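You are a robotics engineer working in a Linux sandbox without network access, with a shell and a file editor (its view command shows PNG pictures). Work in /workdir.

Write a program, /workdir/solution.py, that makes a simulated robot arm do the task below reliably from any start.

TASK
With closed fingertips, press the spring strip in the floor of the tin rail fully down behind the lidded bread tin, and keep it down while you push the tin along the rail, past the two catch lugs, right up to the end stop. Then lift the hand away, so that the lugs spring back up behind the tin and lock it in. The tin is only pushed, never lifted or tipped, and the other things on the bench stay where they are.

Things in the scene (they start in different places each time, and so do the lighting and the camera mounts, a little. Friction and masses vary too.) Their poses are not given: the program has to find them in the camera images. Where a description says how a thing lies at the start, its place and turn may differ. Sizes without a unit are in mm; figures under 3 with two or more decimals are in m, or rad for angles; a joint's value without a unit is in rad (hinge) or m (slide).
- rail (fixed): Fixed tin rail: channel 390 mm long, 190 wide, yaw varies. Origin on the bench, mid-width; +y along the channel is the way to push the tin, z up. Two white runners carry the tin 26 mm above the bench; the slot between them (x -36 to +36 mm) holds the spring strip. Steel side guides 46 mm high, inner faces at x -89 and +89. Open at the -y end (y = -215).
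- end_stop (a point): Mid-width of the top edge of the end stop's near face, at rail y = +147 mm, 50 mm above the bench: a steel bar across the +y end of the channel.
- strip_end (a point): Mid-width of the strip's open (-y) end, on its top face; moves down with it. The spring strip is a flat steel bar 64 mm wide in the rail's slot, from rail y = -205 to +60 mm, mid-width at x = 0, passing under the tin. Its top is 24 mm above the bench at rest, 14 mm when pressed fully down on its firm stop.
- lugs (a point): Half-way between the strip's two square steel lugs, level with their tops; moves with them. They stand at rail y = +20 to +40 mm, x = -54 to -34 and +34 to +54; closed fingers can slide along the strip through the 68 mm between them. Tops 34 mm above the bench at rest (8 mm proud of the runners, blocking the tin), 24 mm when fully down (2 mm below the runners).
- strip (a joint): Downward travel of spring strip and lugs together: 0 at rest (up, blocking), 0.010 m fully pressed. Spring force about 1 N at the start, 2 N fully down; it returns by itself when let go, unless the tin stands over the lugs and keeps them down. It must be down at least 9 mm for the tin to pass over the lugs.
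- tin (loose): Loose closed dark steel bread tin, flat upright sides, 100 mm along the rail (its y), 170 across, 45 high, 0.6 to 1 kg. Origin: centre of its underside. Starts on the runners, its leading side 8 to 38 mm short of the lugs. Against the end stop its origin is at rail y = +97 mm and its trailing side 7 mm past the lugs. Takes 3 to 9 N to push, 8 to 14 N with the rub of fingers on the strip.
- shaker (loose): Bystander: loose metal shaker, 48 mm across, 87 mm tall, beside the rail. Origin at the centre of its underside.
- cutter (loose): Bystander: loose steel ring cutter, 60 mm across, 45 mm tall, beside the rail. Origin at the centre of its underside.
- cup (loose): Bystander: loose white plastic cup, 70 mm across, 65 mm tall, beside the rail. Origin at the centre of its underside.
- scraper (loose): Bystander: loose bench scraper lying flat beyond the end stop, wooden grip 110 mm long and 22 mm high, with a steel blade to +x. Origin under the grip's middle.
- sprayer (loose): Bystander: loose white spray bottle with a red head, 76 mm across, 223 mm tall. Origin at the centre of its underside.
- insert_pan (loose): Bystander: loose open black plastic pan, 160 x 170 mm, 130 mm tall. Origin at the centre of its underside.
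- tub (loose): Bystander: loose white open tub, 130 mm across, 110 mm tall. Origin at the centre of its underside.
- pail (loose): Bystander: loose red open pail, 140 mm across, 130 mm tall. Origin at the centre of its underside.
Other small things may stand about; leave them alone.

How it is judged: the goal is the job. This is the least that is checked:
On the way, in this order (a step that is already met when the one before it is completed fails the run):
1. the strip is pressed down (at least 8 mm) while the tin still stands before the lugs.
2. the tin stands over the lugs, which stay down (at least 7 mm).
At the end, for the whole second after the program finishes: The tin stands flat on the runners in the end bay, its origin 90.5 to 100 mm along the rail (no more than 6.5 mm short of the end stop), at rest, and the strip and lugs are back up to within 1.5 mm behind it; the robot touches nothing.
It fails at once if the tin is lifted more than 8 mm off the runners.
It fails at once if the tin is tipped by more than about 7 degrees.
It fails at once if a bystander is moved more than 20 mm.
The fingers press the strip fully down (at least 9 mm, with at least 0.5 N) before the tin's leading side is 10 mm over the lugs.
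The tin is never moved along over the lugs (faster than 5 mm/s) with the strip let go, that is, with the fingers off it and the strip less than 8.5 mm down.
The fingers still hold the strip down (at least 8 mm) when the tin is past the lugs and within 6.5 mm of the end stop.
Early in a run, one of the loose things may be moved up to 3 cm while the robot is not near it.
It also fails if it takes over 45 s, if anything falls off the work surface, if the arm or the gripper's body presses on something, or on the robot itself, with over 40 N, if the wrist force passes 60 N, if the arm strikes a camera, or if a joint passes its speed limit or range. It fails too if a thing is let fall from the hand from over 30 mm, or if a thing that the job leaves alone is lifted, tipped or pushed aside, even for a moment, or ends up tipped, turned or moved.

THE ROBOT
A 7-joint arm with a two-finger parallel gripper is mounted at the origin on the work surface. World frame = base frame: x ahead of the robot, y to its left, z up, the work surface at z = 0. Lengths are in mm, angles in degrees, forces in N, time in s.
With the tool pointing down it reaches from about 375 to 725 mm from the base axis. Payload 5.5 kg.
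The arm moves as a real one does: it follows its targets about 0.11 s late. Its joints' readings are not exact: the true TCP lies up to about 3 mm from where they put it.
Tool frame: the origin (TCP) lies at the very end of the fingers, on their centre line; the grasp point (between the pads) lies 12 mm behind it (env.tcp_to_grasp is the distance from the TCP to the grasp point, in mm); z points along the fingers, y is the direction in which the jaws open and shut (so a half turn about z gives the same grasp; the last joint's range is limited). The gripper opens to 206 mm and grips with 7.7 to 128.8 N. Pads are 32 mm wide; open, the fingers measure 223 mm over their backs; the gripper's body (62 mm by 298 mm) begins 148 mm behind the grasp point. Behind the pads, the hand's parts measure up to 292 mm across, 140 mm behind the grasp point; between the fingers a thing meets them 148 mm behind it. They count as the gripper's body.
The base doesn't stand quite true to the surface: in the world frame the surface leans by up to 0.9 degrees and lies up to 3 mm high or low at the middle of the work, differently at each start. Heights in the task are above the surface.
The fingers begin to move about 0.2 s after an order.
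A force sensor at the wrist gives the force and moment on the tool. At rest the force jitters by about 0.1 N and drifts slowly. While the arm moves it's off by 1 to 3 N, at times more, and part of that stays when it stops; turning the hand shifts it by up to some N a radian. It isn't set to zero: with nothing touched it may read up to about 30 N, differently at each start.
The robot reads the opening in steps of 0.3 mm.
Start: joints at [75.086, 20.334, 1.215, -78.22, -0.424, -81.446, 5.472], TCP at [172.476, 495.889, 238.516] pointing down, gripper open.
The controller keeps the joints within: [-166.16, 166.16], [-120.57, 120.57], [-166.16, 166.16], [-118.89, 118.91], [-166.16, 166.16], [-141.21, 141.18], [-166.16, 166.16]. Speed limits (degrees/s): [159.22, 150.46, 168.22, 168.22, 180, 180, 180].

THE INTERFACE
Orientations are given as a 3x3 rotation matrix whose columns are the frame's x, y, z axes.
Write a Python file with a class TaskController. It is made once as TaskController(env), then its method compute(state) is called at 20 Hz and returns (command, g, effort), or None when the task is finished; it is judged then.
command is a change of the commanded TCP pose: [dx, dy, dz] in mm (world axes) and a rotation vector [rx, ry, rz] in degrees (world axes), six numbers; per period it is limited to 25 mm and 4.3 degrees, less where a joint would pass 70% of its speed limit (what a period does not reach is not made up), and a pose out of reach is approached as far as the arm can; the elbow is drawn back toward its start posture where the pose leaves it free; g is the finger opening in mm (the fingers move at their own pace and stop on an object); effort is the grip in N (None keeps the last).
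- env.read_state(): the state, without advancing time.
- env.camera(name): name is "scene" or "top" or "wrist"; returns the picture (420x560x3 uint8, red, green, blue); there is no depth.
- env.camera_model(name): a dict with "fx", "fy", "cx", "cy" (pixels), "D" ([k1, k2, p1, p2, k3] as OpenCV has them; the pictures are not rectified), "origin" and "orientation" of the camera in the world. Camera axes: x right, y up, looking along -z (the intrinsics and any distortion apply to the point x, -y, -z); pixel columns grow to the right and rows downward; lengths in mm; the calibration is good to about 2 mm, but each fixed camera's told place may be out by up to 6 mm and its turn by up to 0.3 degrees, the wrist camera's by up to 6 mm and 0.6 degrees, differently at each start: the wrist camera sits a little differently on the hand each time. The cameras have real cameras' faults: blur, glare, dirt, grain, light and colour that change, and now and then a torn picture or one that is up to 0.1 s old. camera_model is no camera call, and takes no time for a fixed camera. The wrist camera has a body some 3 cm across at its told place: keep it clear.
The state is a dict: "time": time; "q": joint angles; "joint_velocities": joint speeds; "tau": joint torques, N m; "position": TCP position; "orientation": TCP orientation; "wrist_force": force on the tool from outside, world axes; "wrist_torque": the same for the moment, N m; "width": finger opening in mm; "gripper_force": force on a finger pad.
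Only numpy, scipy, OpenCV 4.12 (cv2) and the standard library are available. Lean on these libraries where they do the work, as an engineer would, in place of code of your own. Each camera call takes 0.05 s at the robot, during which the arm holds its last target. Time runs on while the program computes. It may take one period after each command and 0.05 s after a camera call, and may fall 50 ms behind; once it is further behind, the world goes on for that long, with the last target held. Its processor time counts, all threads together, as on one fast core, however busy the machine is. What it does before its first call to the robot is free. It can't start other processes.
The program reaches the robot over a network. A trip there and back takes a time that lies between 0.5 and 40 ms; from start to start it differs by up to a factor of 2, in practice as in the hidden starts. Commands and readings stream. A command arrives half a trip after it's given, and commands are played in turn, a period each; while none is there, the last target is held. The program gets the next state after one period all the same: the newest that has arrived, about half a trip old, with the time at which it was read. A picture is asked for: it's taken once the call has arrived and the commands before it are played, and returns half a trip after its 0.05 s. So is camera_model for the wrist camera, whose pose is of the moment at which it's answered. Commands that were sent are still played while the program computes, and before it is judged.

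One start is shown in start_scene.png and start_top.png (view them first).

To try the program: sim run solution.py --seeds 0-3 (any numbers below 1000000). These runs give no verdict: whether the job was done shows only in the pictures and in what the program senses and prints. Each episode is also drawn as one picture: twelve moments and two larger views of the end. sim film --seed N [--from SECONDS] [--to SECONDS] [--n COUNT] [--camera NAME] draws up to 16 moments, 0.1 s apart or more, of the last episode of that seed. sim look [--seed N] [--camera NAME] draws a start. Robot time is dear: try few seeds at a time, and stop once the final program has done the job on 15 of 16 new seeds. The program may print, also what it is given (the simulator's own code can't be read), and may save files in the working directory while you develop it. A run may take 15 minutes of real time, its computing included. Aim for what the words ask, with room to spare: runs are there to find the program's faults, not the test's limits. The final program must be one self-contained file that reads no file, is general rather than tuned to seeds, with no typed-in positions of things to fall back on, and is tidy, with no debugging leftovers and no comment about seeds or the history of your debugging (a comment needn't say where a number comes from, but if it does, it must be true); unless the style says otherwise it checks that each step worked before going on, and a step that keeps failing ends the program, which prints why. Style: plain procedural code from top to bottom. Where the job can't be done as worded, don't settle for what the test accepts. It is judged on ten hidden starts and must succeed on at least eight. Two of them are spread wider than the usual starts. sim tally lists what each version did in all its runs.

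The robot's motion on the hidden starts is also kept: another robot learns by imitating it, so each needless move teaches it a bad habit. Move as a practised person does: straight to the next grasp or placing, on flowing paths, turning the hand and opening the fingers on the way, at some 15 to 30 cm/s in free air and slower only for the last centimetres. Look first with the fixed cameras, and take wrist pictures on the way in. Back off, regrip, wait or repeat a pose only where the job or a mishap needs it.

View /workdir/start_scene.png

View /workdir/start_top.png

```bash
cd /workdir; ls -la; sim --help; sim run --help; sim look --help; sim film --help; nproc; python3 -c "import cv2,scipy,numpy;print(cv2.__version__)"; python3 -c "import matplotlib"
```

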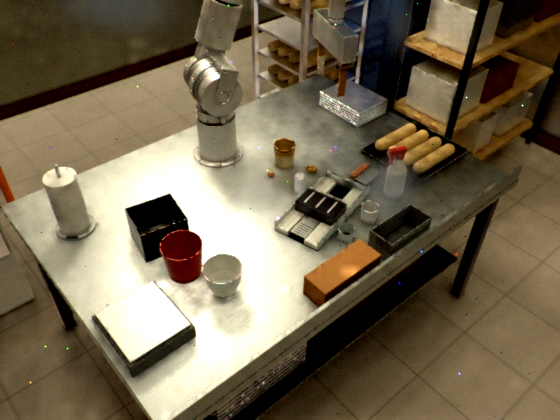

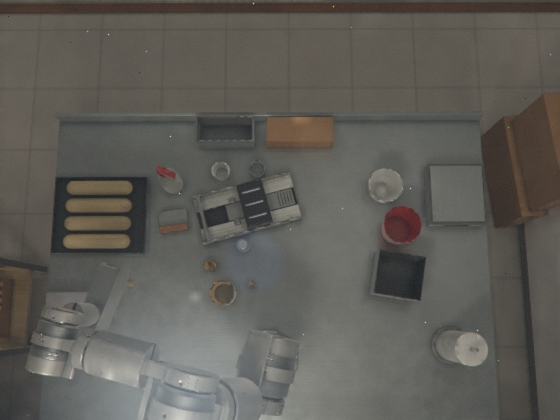

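```text
total 628
drwxr-xr-x  3 agent agent   4096 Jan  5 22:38 .
drwxr-xr-x 23 root  root    4096 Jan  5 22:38 ..
drwxr-xr-x  2 agent agent   4096 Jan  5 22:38 pics
-rw-r--r--  1 agent agent 352958 Jan  1  1970 start_scene.png
-rw-r--r--  1 agent agent 270390 Jan  1  1970 start_top.png
usage: sim [-h] {run,look,film,tally} ...

positional arguments:
  {run,look,film,tally}

options:
  -h, --help            show this help message and exit
usage: sim run [-h] [--seeds SEEDS] [--film] program

positional arguments:
  program

options:
  -h, --help     show this help message and exit
  --seeds SEEDS
  --film
usage: sim look [-h] [--seed SEED] [--camera CAMERA]

options:
  -h, --help       show this help message and exit
  --seed SEED
  --camera CAMERA
usage: sim film [-h] [--seed SEED] [--from START] [--to STOP] [--n N]
                [--camera CAMERA]

options:
  -h, --help       show this help message and exit
  --seed SEED
  --from START
  --to STOP
  --n N
  --camera CAMERA
4
4.12.0
Traceback (most recent call last):
  File "<string>", line 1, in <module>
    import matplotlib
ModuleNotFoundError: No module named 'matplotlib'
```

```bash
cd /workdir; mkdir -p d; cat > grab.py <<'E'
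import numpy as np, pickle, time, os
class TaskController:
    def __init__(s, env):
        d={'state':env.read_state()}
        for c in ('top','scene','wrist'):
            d[c]=[env.camera(c) for i in range(2)]; d[c+'_m']=env.camera_model(c)
        n='d/g_%d.pkl'%int(abs(d['top_m']['origin'][0])*1e4%1e6)
        pickle.dump(d,open(n,'wb')); print(n)
        for k in d:
            if k.endswith('_m') or k=='state': print(k,d[k])
    def compute(s,st): return None
E
time sim run grab.py --seeds 0-1; ls d pics
```

```text
seed 0: ran (1.61 s)
  peaks (forces smoothed over 0.04 s; joint_speed as a share of its limit): {'wrist_N': 0.04, 'joint_speed': 0.0}
  printed:
    d/g_526947.pkl
    state {'time': 0.0, 'q': array([ 75.0858096 ,  20.34999677,   1.21871696, -78.26180243,
            -0.42013325, -81.44665521,   5.47235009]), 'joint_velocities': array([-0.06822839, -0.0256208 , -0.06092521,  0.01657707,  0.03603935,
            0.11536523,  0.01044663]), 'tau': array([-8.92270072e-02, -7.41671830e+01, -3.70728283e+00,  2.87116394e+01,
           -2.14815896e+00, -6.70345732e-02,  5.60160691e-02]), 'position': array([172.31394799, 495.51397604, 238.10222679]), 'orientation': array([[ 3.28553037e-01,  9.44485452e-01, -3.65480148e-04],
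           [ 9.44485042e-01, -3.28553236e-01, -8.80802740e-04],
           [-9.51985059e-04, -5.58001178e-05, -9.99999545e-01]]), 'wrist_force': array([  5.28860197,  10.30138931, -17.26354648]), 'wrist_torque': array([ 0.2539587 , -0.3183104 , -0.11353832]), 'gripper_force': 0.0, 'width': 205.67}
    top_m {'fx': 537.7166666666667, 'fy': 537.7166666666667, 'cx': 285.21666666666664, 'cy': 222.56666666666666, 'D': array([-0.0057,  0.    ,  0.    ,  0.    ,  0.    ]), 'origin': array([ 152.69471435,  -76.84464258, 2073.19526473]), 'orientation': array([[-0.00730353,  0.98431832, -0.17625009],
           [-0.99993919, -0.00864526, -0.00684592],
           [-0.00826229,  0.17618937,  0.98432161]])}
    scene_m {'fx': 535.85, 'fy': 535.85, 'cx': 279.5, 'cy': 207.28333333333333, 'D': array([0.0297, 0.    , 0.    , 0.    , 0.    ]), 'origin': array([ 1622.11881803, -1072.07819579,  1386.10184526]), 'orientation': array([[ 0.669851  , -0.49141   ,  0.55661104],
           [ 0.74245008,  0.43500826, -0.50944645],
           [ 0.00821668,  0.75450913,  0.65623811]])}
    wrist_m {'fx': 234.95499999999996, 'fy': 251.72, 'cx': 270.365, 'cy': 205.3, 'D': array([0., 0., 0., 0., 0.]), 'origin': array([190.36720562, 565.68536267, 495.22709188]), 'orientation': array([[ 9.44587193e-01,  3.22006072e-01,  6.37740155e-02],
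           [-3.28260528e-01,  9.26442251e-01,  1.84254663e-01],
           [ 2.48177908e-04, -1.94979087e-01,  9.80807368e-01]])}
seed 1: ran (1.61 s)
  peaks (forces smoothed over 0.04 s; joint_speed as a share of its limit): {'wrist_N': 0.1, 'joint_speed': 0.0}
  printed:
    d/g_606650.pkl
    state {'time': 0.0, 'q': array([ 75.08670153,  20.35010828,   1.21832782, -78.26204127,
            -0.41989438, -81.44578702,   5.47158506]), 'joint_velocities': array([-0.05811017, -0.00616658,  0.07237937,  0.08283078,  0.04845644,
            0.0135423 ,  0.03415175]), 'tau': array([-8.98120423e-01, -7.29562085e+01, -3.85599547e+00,  3.79558987e+01,
           -2.16480714e+00,  3.55034068e-02,  5.51299699e-02]), 'position': array([172.3086609 , 495.51992178, 238.09976227]), 'orientation': array([[ 3.28532300e-01,  9.44492665e-01, -3.65097347e-04],
           [ 9.44492265e-01, -3.28532498e-01, -8.71645207e-04],
           [-9.43208848e-04, -5.84680150e-05, -9.99999553e-01]]), 'wrist_force': array([ 1.57181322, -9.72315242, -4.44900929]), 'wrist_torque': array([-0.1074627 ,  0.03013906, -0.11578086]), 'gripper_force': 0.0, 'width': 205.67}
    top_m {'fx': 537.7166666666667, 'fy': 537.7166666666667, 'cx': 285.21666666666664, 'cy': 222.56666666666666, 'D': array([-0.0057,  0.    ,  0.    ,  0.    ,  0.    ]), 'origin': array([ 160.66504498,  -47.24161961, 2095.94321923]), 'orientation': array([[-0.01993849,  0.98549446, -0.16853227],
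           [-0.9997874 , -0.02053883, -0.00181952],
           [-0.00525458,  0.16846016,  0.98569446]])}
    scene_m {'fx': 535.85, 'fy': 535.85, 'cx': 279.5, 'cy': 207.28333333333333, 'D': array([0.0297, 0.    , 0.    , 0.    , 0.    ]), 'origin': array([ 1641.27380377, -1080.77633686,  1340.52445954]), 'orientation': array([[ 0.6761945 , -0.47147395,  0.56610362],
           [ 0.73672184,  0.43418579, -0.5183856 ],
           [-0.00138884,  0.76759039,  0.6409392 ]])}
    wrist_m {'fx': 234.95499999999996, 'fy': 251.72, 'cx': 270.365, 'cy': 205.3, 'D': array([0., 0., 0., 0., 0.]), 'origin': array([190.37732456, 565.74628911, 495.32956991]), 'orientation': array([[ 9.44590234e-01,  3.22007769e-01,  6.37203748e-02],
           [-3.28251793e-01,  9.26489876e-01,  1.84030624e-01],
           [ 2.23008449e-04, -1.94749857e-01,  9.80852916e-01]])}
2 run
d:
g_526947.pkl
g_606650.pkl

pics:

real	0m2.880s
user	0m0.017s
sys	0m0.004s
```

```bash
cd /workdir; rm d/*; sim run grab.py --seeds 0-11 | grep -E "^seed|d/g" | paste - - > idx; cat idx; awk '{sub(":","",$2); system("mv "$NF" d/s"$2".pkl")}' idx; ls d . pics
cat > v.py <<'E'
import pickle,cv2,numpy as np
D=[pickle.load(open(f'd/s{i}.pkl','rb')) for i in range(12)]
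def grid(ims,n): return np.vstack([np.hstack(ims[i:i+n]) for i in range(0,len(ims),n)])[...,::-1]
cv2.imwrite('a.png',grid([cv2.resize(d['top'][0][110:310,140:390],None,fx=2,fy=2,interpolation=cv2.INTER_CUBIC) for d in D],4))
cv2.imwrite('b.png',grid([cv2.resize(d['scene'][0][110:310,190:440],None,fx=2,fy=2,interpolation=cv2.INTER_CUBIC) for d in D],4))
cv2.imwrite('c.png',grid([d['wrist'][0] for d in D[:6]],3))
E
python3 v.py
```

View /workdir/a.png

View /workdir/b.png

View /workdir/c.png

```text
seed 0: ran (1.61 s)	    d/g_526947.pkl
seed 1: ran (1.61 s)	    d/g_606650.pkl
seed 2: ran (1.61 s)	    d/g_405442.pkl
seed 3: ran (1.61 s)	    d/g_279199.pkl
seed 4: ran (1.61 s)	    d/g_541929.pkl
seed 5: ran (1.61 s)	    d/g_451806.pkl
seed 6: ran (1.61 s)	    d/g_940847.pkl
seed 7: ran (1.61 s)	    d/g_168692.pkl
seed 8: ran (1.61 s)	    d/g_775037.pkl
seed 9: ran (1.61 s)	    d/g_661721.pkl
seed 10: ran (1.61 s)	    d/g_929106.pkl
seed 11: ran (1.61 s)	    d/g_293669.pkl
.:
d
grab.py
idx
pics
start_scene.png
start_top.png

d:
s0.pkl
s1.pkl
s10.pkl
s11.pkl
s2.pkl
s3.pkl
s4.pkl
s5.pkl
s6.pkl
s7.pkl
s8.pkl
s9.pkl

pics:
```

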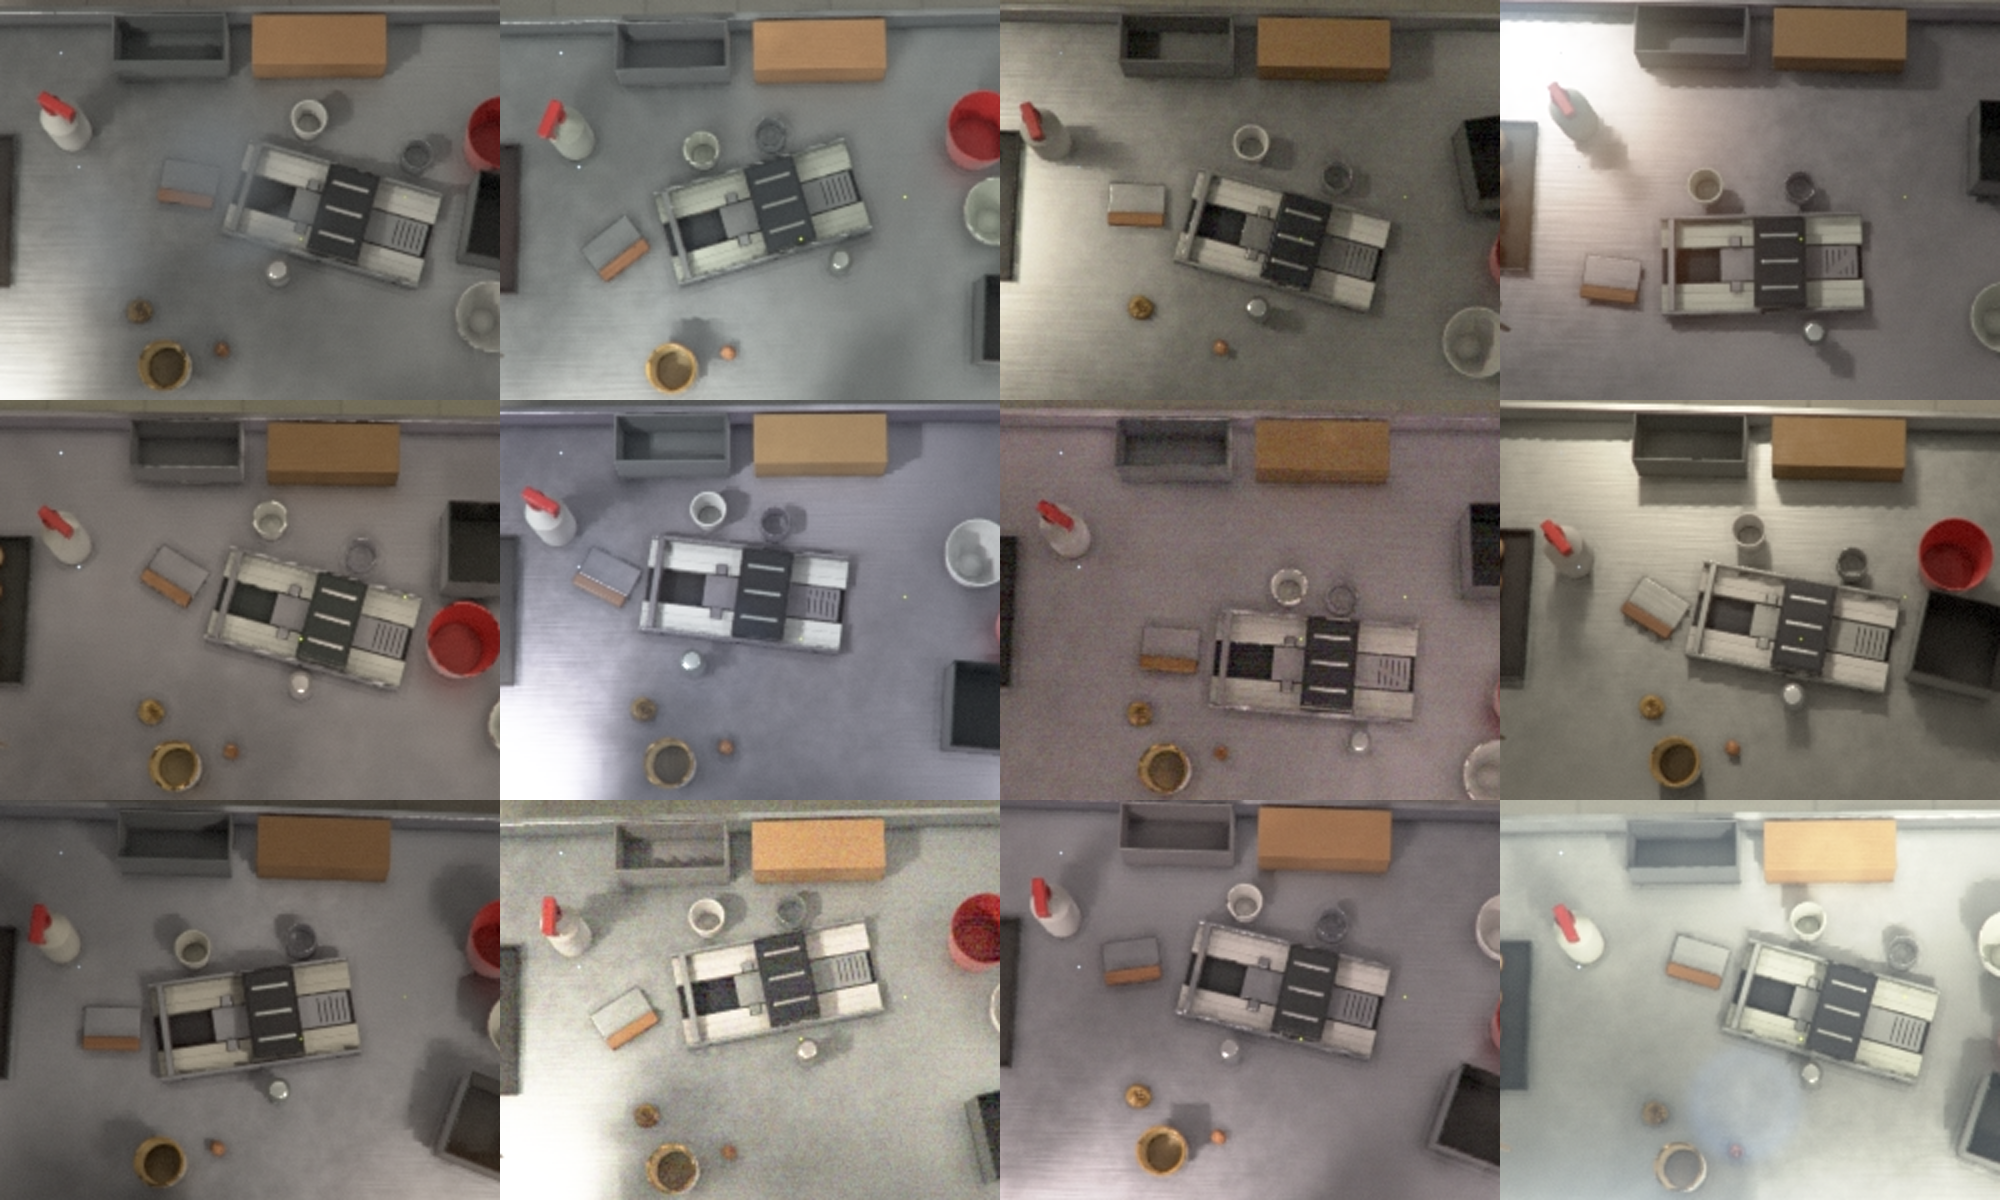

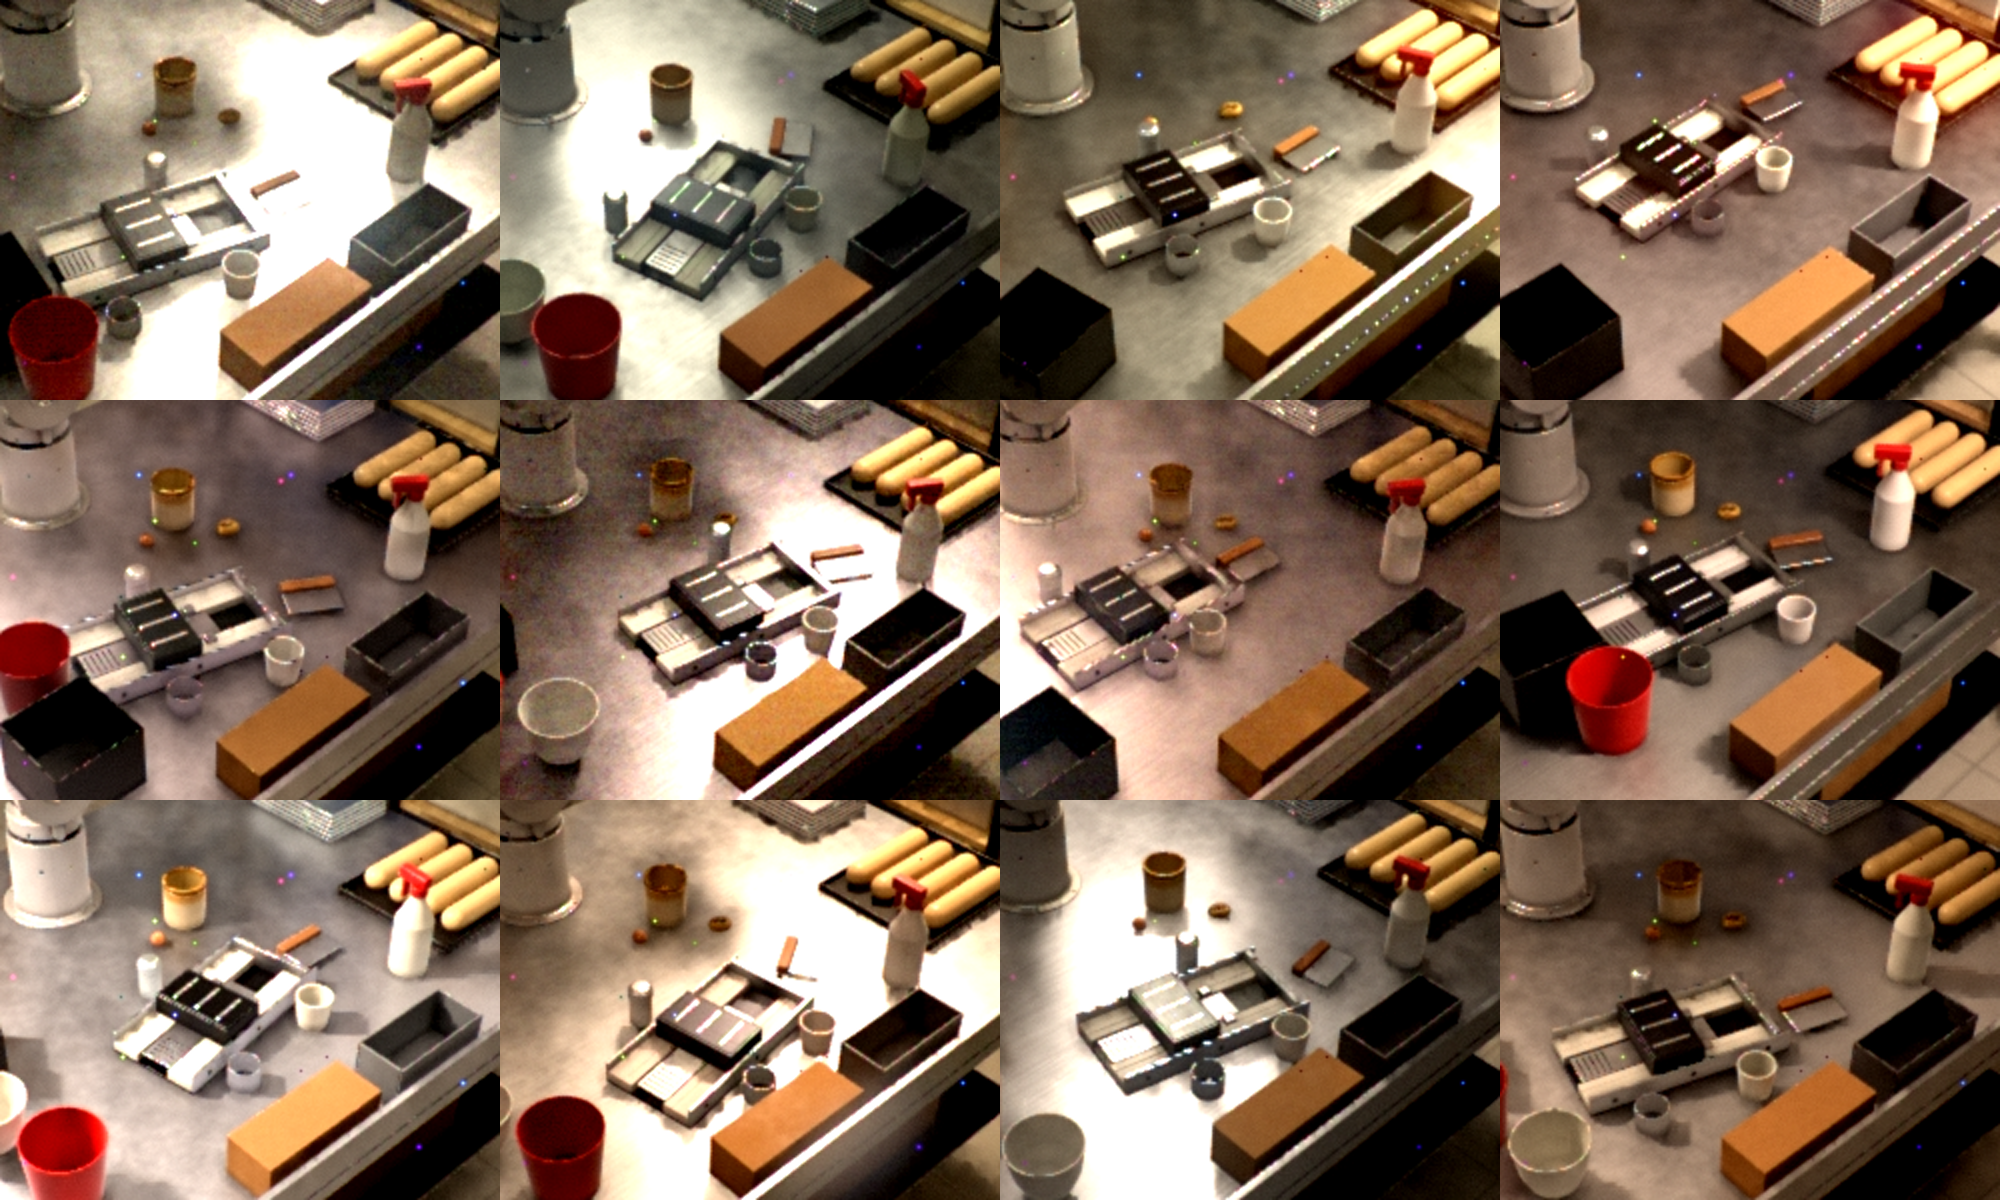

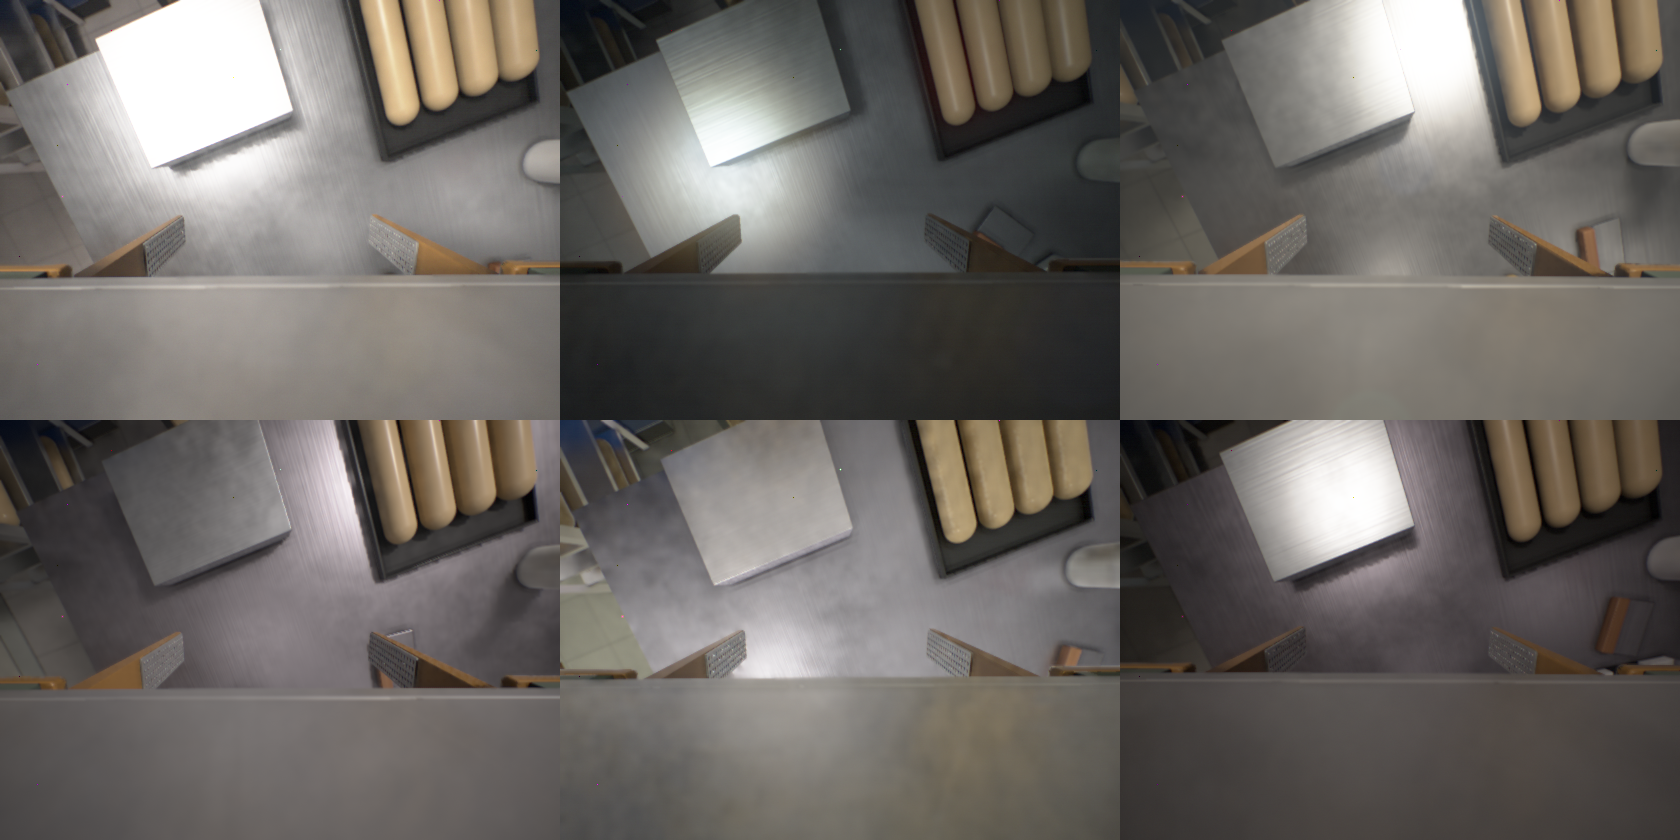

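```bash
cd /workdir; cat > per.py <<'E'
import cv2, numpy as np
from scipy.spatial.transform import Rotation
CELL=5.0
def project(model, pts):
    flip=np.diag([1.,-1,-1])
    cam=(np.asarray(pts,float).reshape(-1,3)-model['origin'])@np.asarray(model['orientation'])@flip
    x,y=cam[:,0]/cam[:,2],cam[:,1]/cam[:,2]
    k1,k2,p1,p2,k3=model['D']; r=x*x+y*y; g=1+r*(k1+r*(k2+r*k3))
    return np.c_[model['fx']*(x*g+2*p1*x*y+p2*(r+2*x*x))+model['cx'],model['fy']*(y*g+p1*(r+2*y*y)+2*p2*x*y)+model['cy']]
def template(yaw):
    a=np.arange(-48,49)*CELL
    X,Y=np.meshgrid(a,a,indexing='ij'); c,s=np.cos(yaw),np.sin(yaw)
    x=np.abs(c*X+s*Y); y=-s*X+c*Y
    m=(x<85)&(y>-210)&(y<145)
    t=np.where(x>36,1.,np.where(y>60,0,.5)); t[(y>-103)&(y<-3)]=0
    return t.astype('f4'),m.astype('f4')
T=[(y,*template(y)) for y in np.radians(np.arange(-180,180,5))]
def coarse(img,model):
    xs=np.arange(50,1050,CELL); ys=np.arange(-650,650,CELL)
    X,Y=np.meshgrid(xs,ys,indexing='ij')
    uv=project(model,np.stack([X,Y,X*0+30],-1)).reshape(*X.shape,2).astype('f4')
    g=cv2.remap(cv2.cvtColor(img,cv2.COLOR_RGB2GRAY).astype('f4'),uv,None,cv2.INTER_LINEAR)
    R=[]
    for yaw,t,m in T:
        r=np.nan_to_num(cv2.matchTemplate(g,t,cv2.TM_CCOEFF_NORMED,mask=m),posinf=0,neginf=0)
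        _,sc,_,(j,i)=cv2.minMaxLoc(r); R.append((sc,xs[i+48],ys[j+48],yaw))
    R.sort(reverse=True)
    return R
if __name__=='__main__':
    import pickle,time
    cv2.setNumThreads(1); out=[]
    for i in range(12):
        d=pickle.load(open(f'd/s{i}.pkl','rb')); t=time.process_time(); R=coarse(d['top'][0],d['top_m']); b=R[0]
        print(i,np.round(b[:3],2),np.degrees(b[3]).round(),[round(r[0],2) for r in R if abs(r[3]-b[3])>.6][0],time.process_time()-t)
        x,y=np.meshgrid(np.arange(-120,120,.8),np.arange(200,-240,-.8)); c,s=np.cos(b[3]),np.sin(b[3])
        uv=project(d['top_m'],np.stack([b[1]+c*x-s*y,b[2]+s*x+c*y,x*0+26],-1)).reshape(*x.shape,2).astype('f4')
        out.append(cv2.remap(d['top'][0],uv,None,cv2.INTER_CUBIC))
    cv2.imwrite('a.png',np.vstack([np.hstack(out[:6]),np.hstack(out[6:])])[...,::-1])
E
python3 per.py
cat per.py | sed '/^if __name__/,$d' > ex.py; cat >> ex.py <<'E'
import pickle
class TaskController:
    def __init__(s,env): s.env=env; s.g=s.run(); next(s.g)
    def compute(s,st):
        try: return s.g.send(st)
        except StopIteration: return None
    def run(s):
        env=s.env; st=yield
        _,x,y,yaw=coarse(env.camera('top'),env.camera_model('top'))[0]
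        u=np.array([-np.sin(yaw),np.cos(yaw),0]); v=np.array([np.cos(yaw),np.sin(yaw),0]); o=np.array([x,y,0]); Z=np.array([0,0,1.])
        rv=Rotation.from_matrix(np.c_[u,v,-Z]@st['orientation'].T).as_rotvec(degrees=True)
        p=o-150*u+Z*170; d=p-st['position']; pics=[]
        w=np.sin(np.linspace(0,np.pi,70))**2; w/=w.sum()
        for k in w: st=yield np.r_[d*k,rv*k],0,40
        for h in range(3):
            for k in range(8): st=yield np.zeros(6),0,40
            print(p,st['position'],st['q'],st['width'])
            pics.append((env.camera('wrist'),env.camera_model('wrist'),st))
            for k in range(8): st=yield np.r_[-Z*45/8,0,0,0],0,40
            p=p-45*Z
        pickle.dump(pics,open('d/w_%d.pkl'%x,'wb'))
        for k in range(8): st=yield np.zeros(6),0,40
        f0=st['wrist_force']
        for k in range(120):
            st=yield np.r_[-Z*.4,0,0,0],0,40
            p=p-.4*Z; f=st['wrist_force']-f0
            print(round(p[2],2),st['position'][2].round(2),f.round(1))
            if f[2]>7: break
        for k in range(10):
            st=yield np.zeros(6),0,40
            print(round(p[2],2),st['position'][2].round(2),(st['wrist_force']-f0).round(1))
E
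sim run ex.py --seeds 0; ls d pics
```

View /workdir/a.png

```text
0 [   0.8  550.  -115. ] -15.0 0.7 0.4843684060000001
1 [  0.86 540.    25.  ] 15.0 0.75 0.7254051309999998
2 [  0.84 500.   -25.  ] -15.0 0.74 0.726515499
3 [  0.81 420.    30.  ] 5.0 0.71 0.7141477569999997
4 [  0.86 535.   -70.  ] -15.0 0.73 0.7241189970000002
5 [  0.82 570.    45.  ] -10.0 0.72 0.7440312340000004
6 [  0.85 445.   -90.  ] -5.0 0.69 0.7247836190000001
7 [  0.8 520.  -15. ] -10.0 0.67 0.7065732119999995
8 [  0.83 525.    20.  ] 10.0 0.66 0.7406573109999997
9 [  0.85 610.    -5.  ] 10.0 0.74 0.7141973420000003
10 [  0.83 570.   -35.  ] -10.0 0.71 0.7681904609999997
11 [  0.82 545.   -90.  ] -15.0 0.74 0.7461548020000013
seed 0: ran (11.39 s, 0.43 s of it while the program computed)
  peaks (forces smoothed over 0.04 s; joint_speed as a share of its limit): {'wrist_N': 27.37, 'joint_speed': 0.48}
  printed:
    [ 511.17714323 -259.88887394  170.        ] [ 510.99904719 -259.1227575   169.94848309] [ -16.63973056   31.30432138   -9.48391599  -73.74283219    5.12341908
      -75.49473149 -101.09593221] 0.314
    [ 511.17714323 -259.88887394  125.        ] [ 510.63955911 -259.37343988  122.85430485] [ -18.10637636   32.53739369   -6.83669971  -78.95279957    3.96346857
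      -69.00359651 -100.31163239] 0.314
    [ 511.17714323 -259.88887394   80.        ] [ 510.33227607 -259.2373749    77.88686706] [-19.19803483  34.33777694  -4.96211185 -83.21411554   3.18476203
     -62.84315071 -99.7594236 ] 0.314
    34.6 33.12 [ 0.1 -0.1  0. ]
    34.2 33.56 [-0.1 -0.3  0.1]
    33.8 34.01 [-0.2  0.   0.5]
    33.4 34.27 [ 0.1 -0.   0.9]
    33.0 34.23 [ 0.2 -0.1  0.5]
    32.6 33.93 [ 0.2  0.1 -0.1]
    32.2 33.48 [-0.2 -0.1 -0.2]
    31.8 33.02 [ 0.4 -0.4  0. ]
    31.4 32.64 [-0.1 -0.1  0.5]
    31.0 32.31 [-0.2  0.1 -0.1]
    30.6 32.03 [ 0.1 -0.2  0.2]
    30.2 31.77 [ 0.3  0.1 -0. ]
    29.8 31.5 [ 0.2 -0.2  0. ]
    29.4 31.23 [ 0.1 -0.2  0. ]
    29.0 30.95 [0.1 0.  0.1]
    28.6 30.67 [0.1 0.  0.1]
    28.2 30.4 [0.2 0.1 0.1]
    27.8 30.12 [ 0.3 -0.1  0.2]
    27.4 29.86 [0.4 0.  0.3]
    27.0 29.6 [0.1 0.  0.3]
    26.6 29.35 [-0.2 -0.4  0.1]
    26.2 29.11 [ 0.  -0.1  0. ]
    25.8 28.86 [0.1 0.1 0.3]
    25.4 28.48 [-0.1 -0.3  0.4]
    25.0 27.89 [0.1 0.2 0.4]
    24.6 27.16 [ 0.1 -0.2  0.5]
    24.2 26.38 [ 0.4 -0.2 -0.1]
    23.8 25.63 [-0.2 -0.5  0.7]
    23.4 24.98 [ 0.7 -0.5  1.6]
    23.0 24.45 [ 0.1 -0.5  1.3]
    22.6 24.0 [ 0.6 -0.2  1.6]
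    22.2 23.58 [ 0.8 -0.2  1.4]
    21.8 23.17 [ 0.8 -0.3  1.2]
    21.4 22.75 [ 0.8 -0.8  1.3]
    21.0 22.34 [ 0.9 -0.4  1.6]
    20.6 21.93 [ 1.4 -0.4  1.7]
    20.2 21.51 [ 1.6 -0.3  1.6]
    19.8 21.1 [ 1.2 -0.3  1.6]
    19.4 20.7 [ 1.3 -0.6  1.7]
    19.0 20.28 [ 1.3 -0.6  1.6]
    18.6 19.87 [ 1.5 -0.7  2.2]
    18.2 19.47 [ 1.6 -0.6  2. ]
    17.8 19.06 [ 1.2 -0.8  2. ]
    17.4 18.66 [ 1.7 -0.4  2.1]
    17.0 18.24 [ 1.7 -0.7  1.9]
    16.6 17.84 [ 1.7 -0.3  1.9]
    16.2 17.43 [ 1.9 -0.4  1.8]
    15.8 17.03 [ 2.  -0.2  2. ]
    15.4 16.63 [ 1.6 -0.3  2.2]
    15.0 16.23 [ 1.7 -0.2  2.5]
    14.6 15.82 [ 1.6 -0.3  2.3]
    14.2 15.43 [ 2.1 -0.3  1.8]
    13.8 15.08 [1.8 0.3 9.7]
    13.8 14.87 [ 0.9  1.2 15.5]
    13.8 14.79 [ 0.   2.1 17.6]
    13.8 14.76 [-0.5  2.1 18.5]
    13.8 14.72 [-0.6  2.3 19.5]
    13.8 14.68 [-0.5  2.3 20.7]
    13.8 14.64 [-0.8  2.4 21.6]
    13.8 14.62 [-0.7  2.7 22.6]
    13.8 14.58 [-0.8  2.8 23.5]
    13.8 14.55 [-0.9  2.8 24.5]
    13.8 14.51 [-0.9  2.9 25.5]
seed 0 drawn, picture: /workdir/pics/film_15_0.png
1 run
d:
s0.pkl
s1.pkl
s10.pkl
s11.pkl
s2.pkl
s3.pkl
s4.pkl
s5.pkl
s6.pkl
s7.pkl
s8.pkl
s9.pkl
w_550.pkl

pics:
film_15_0.png
```

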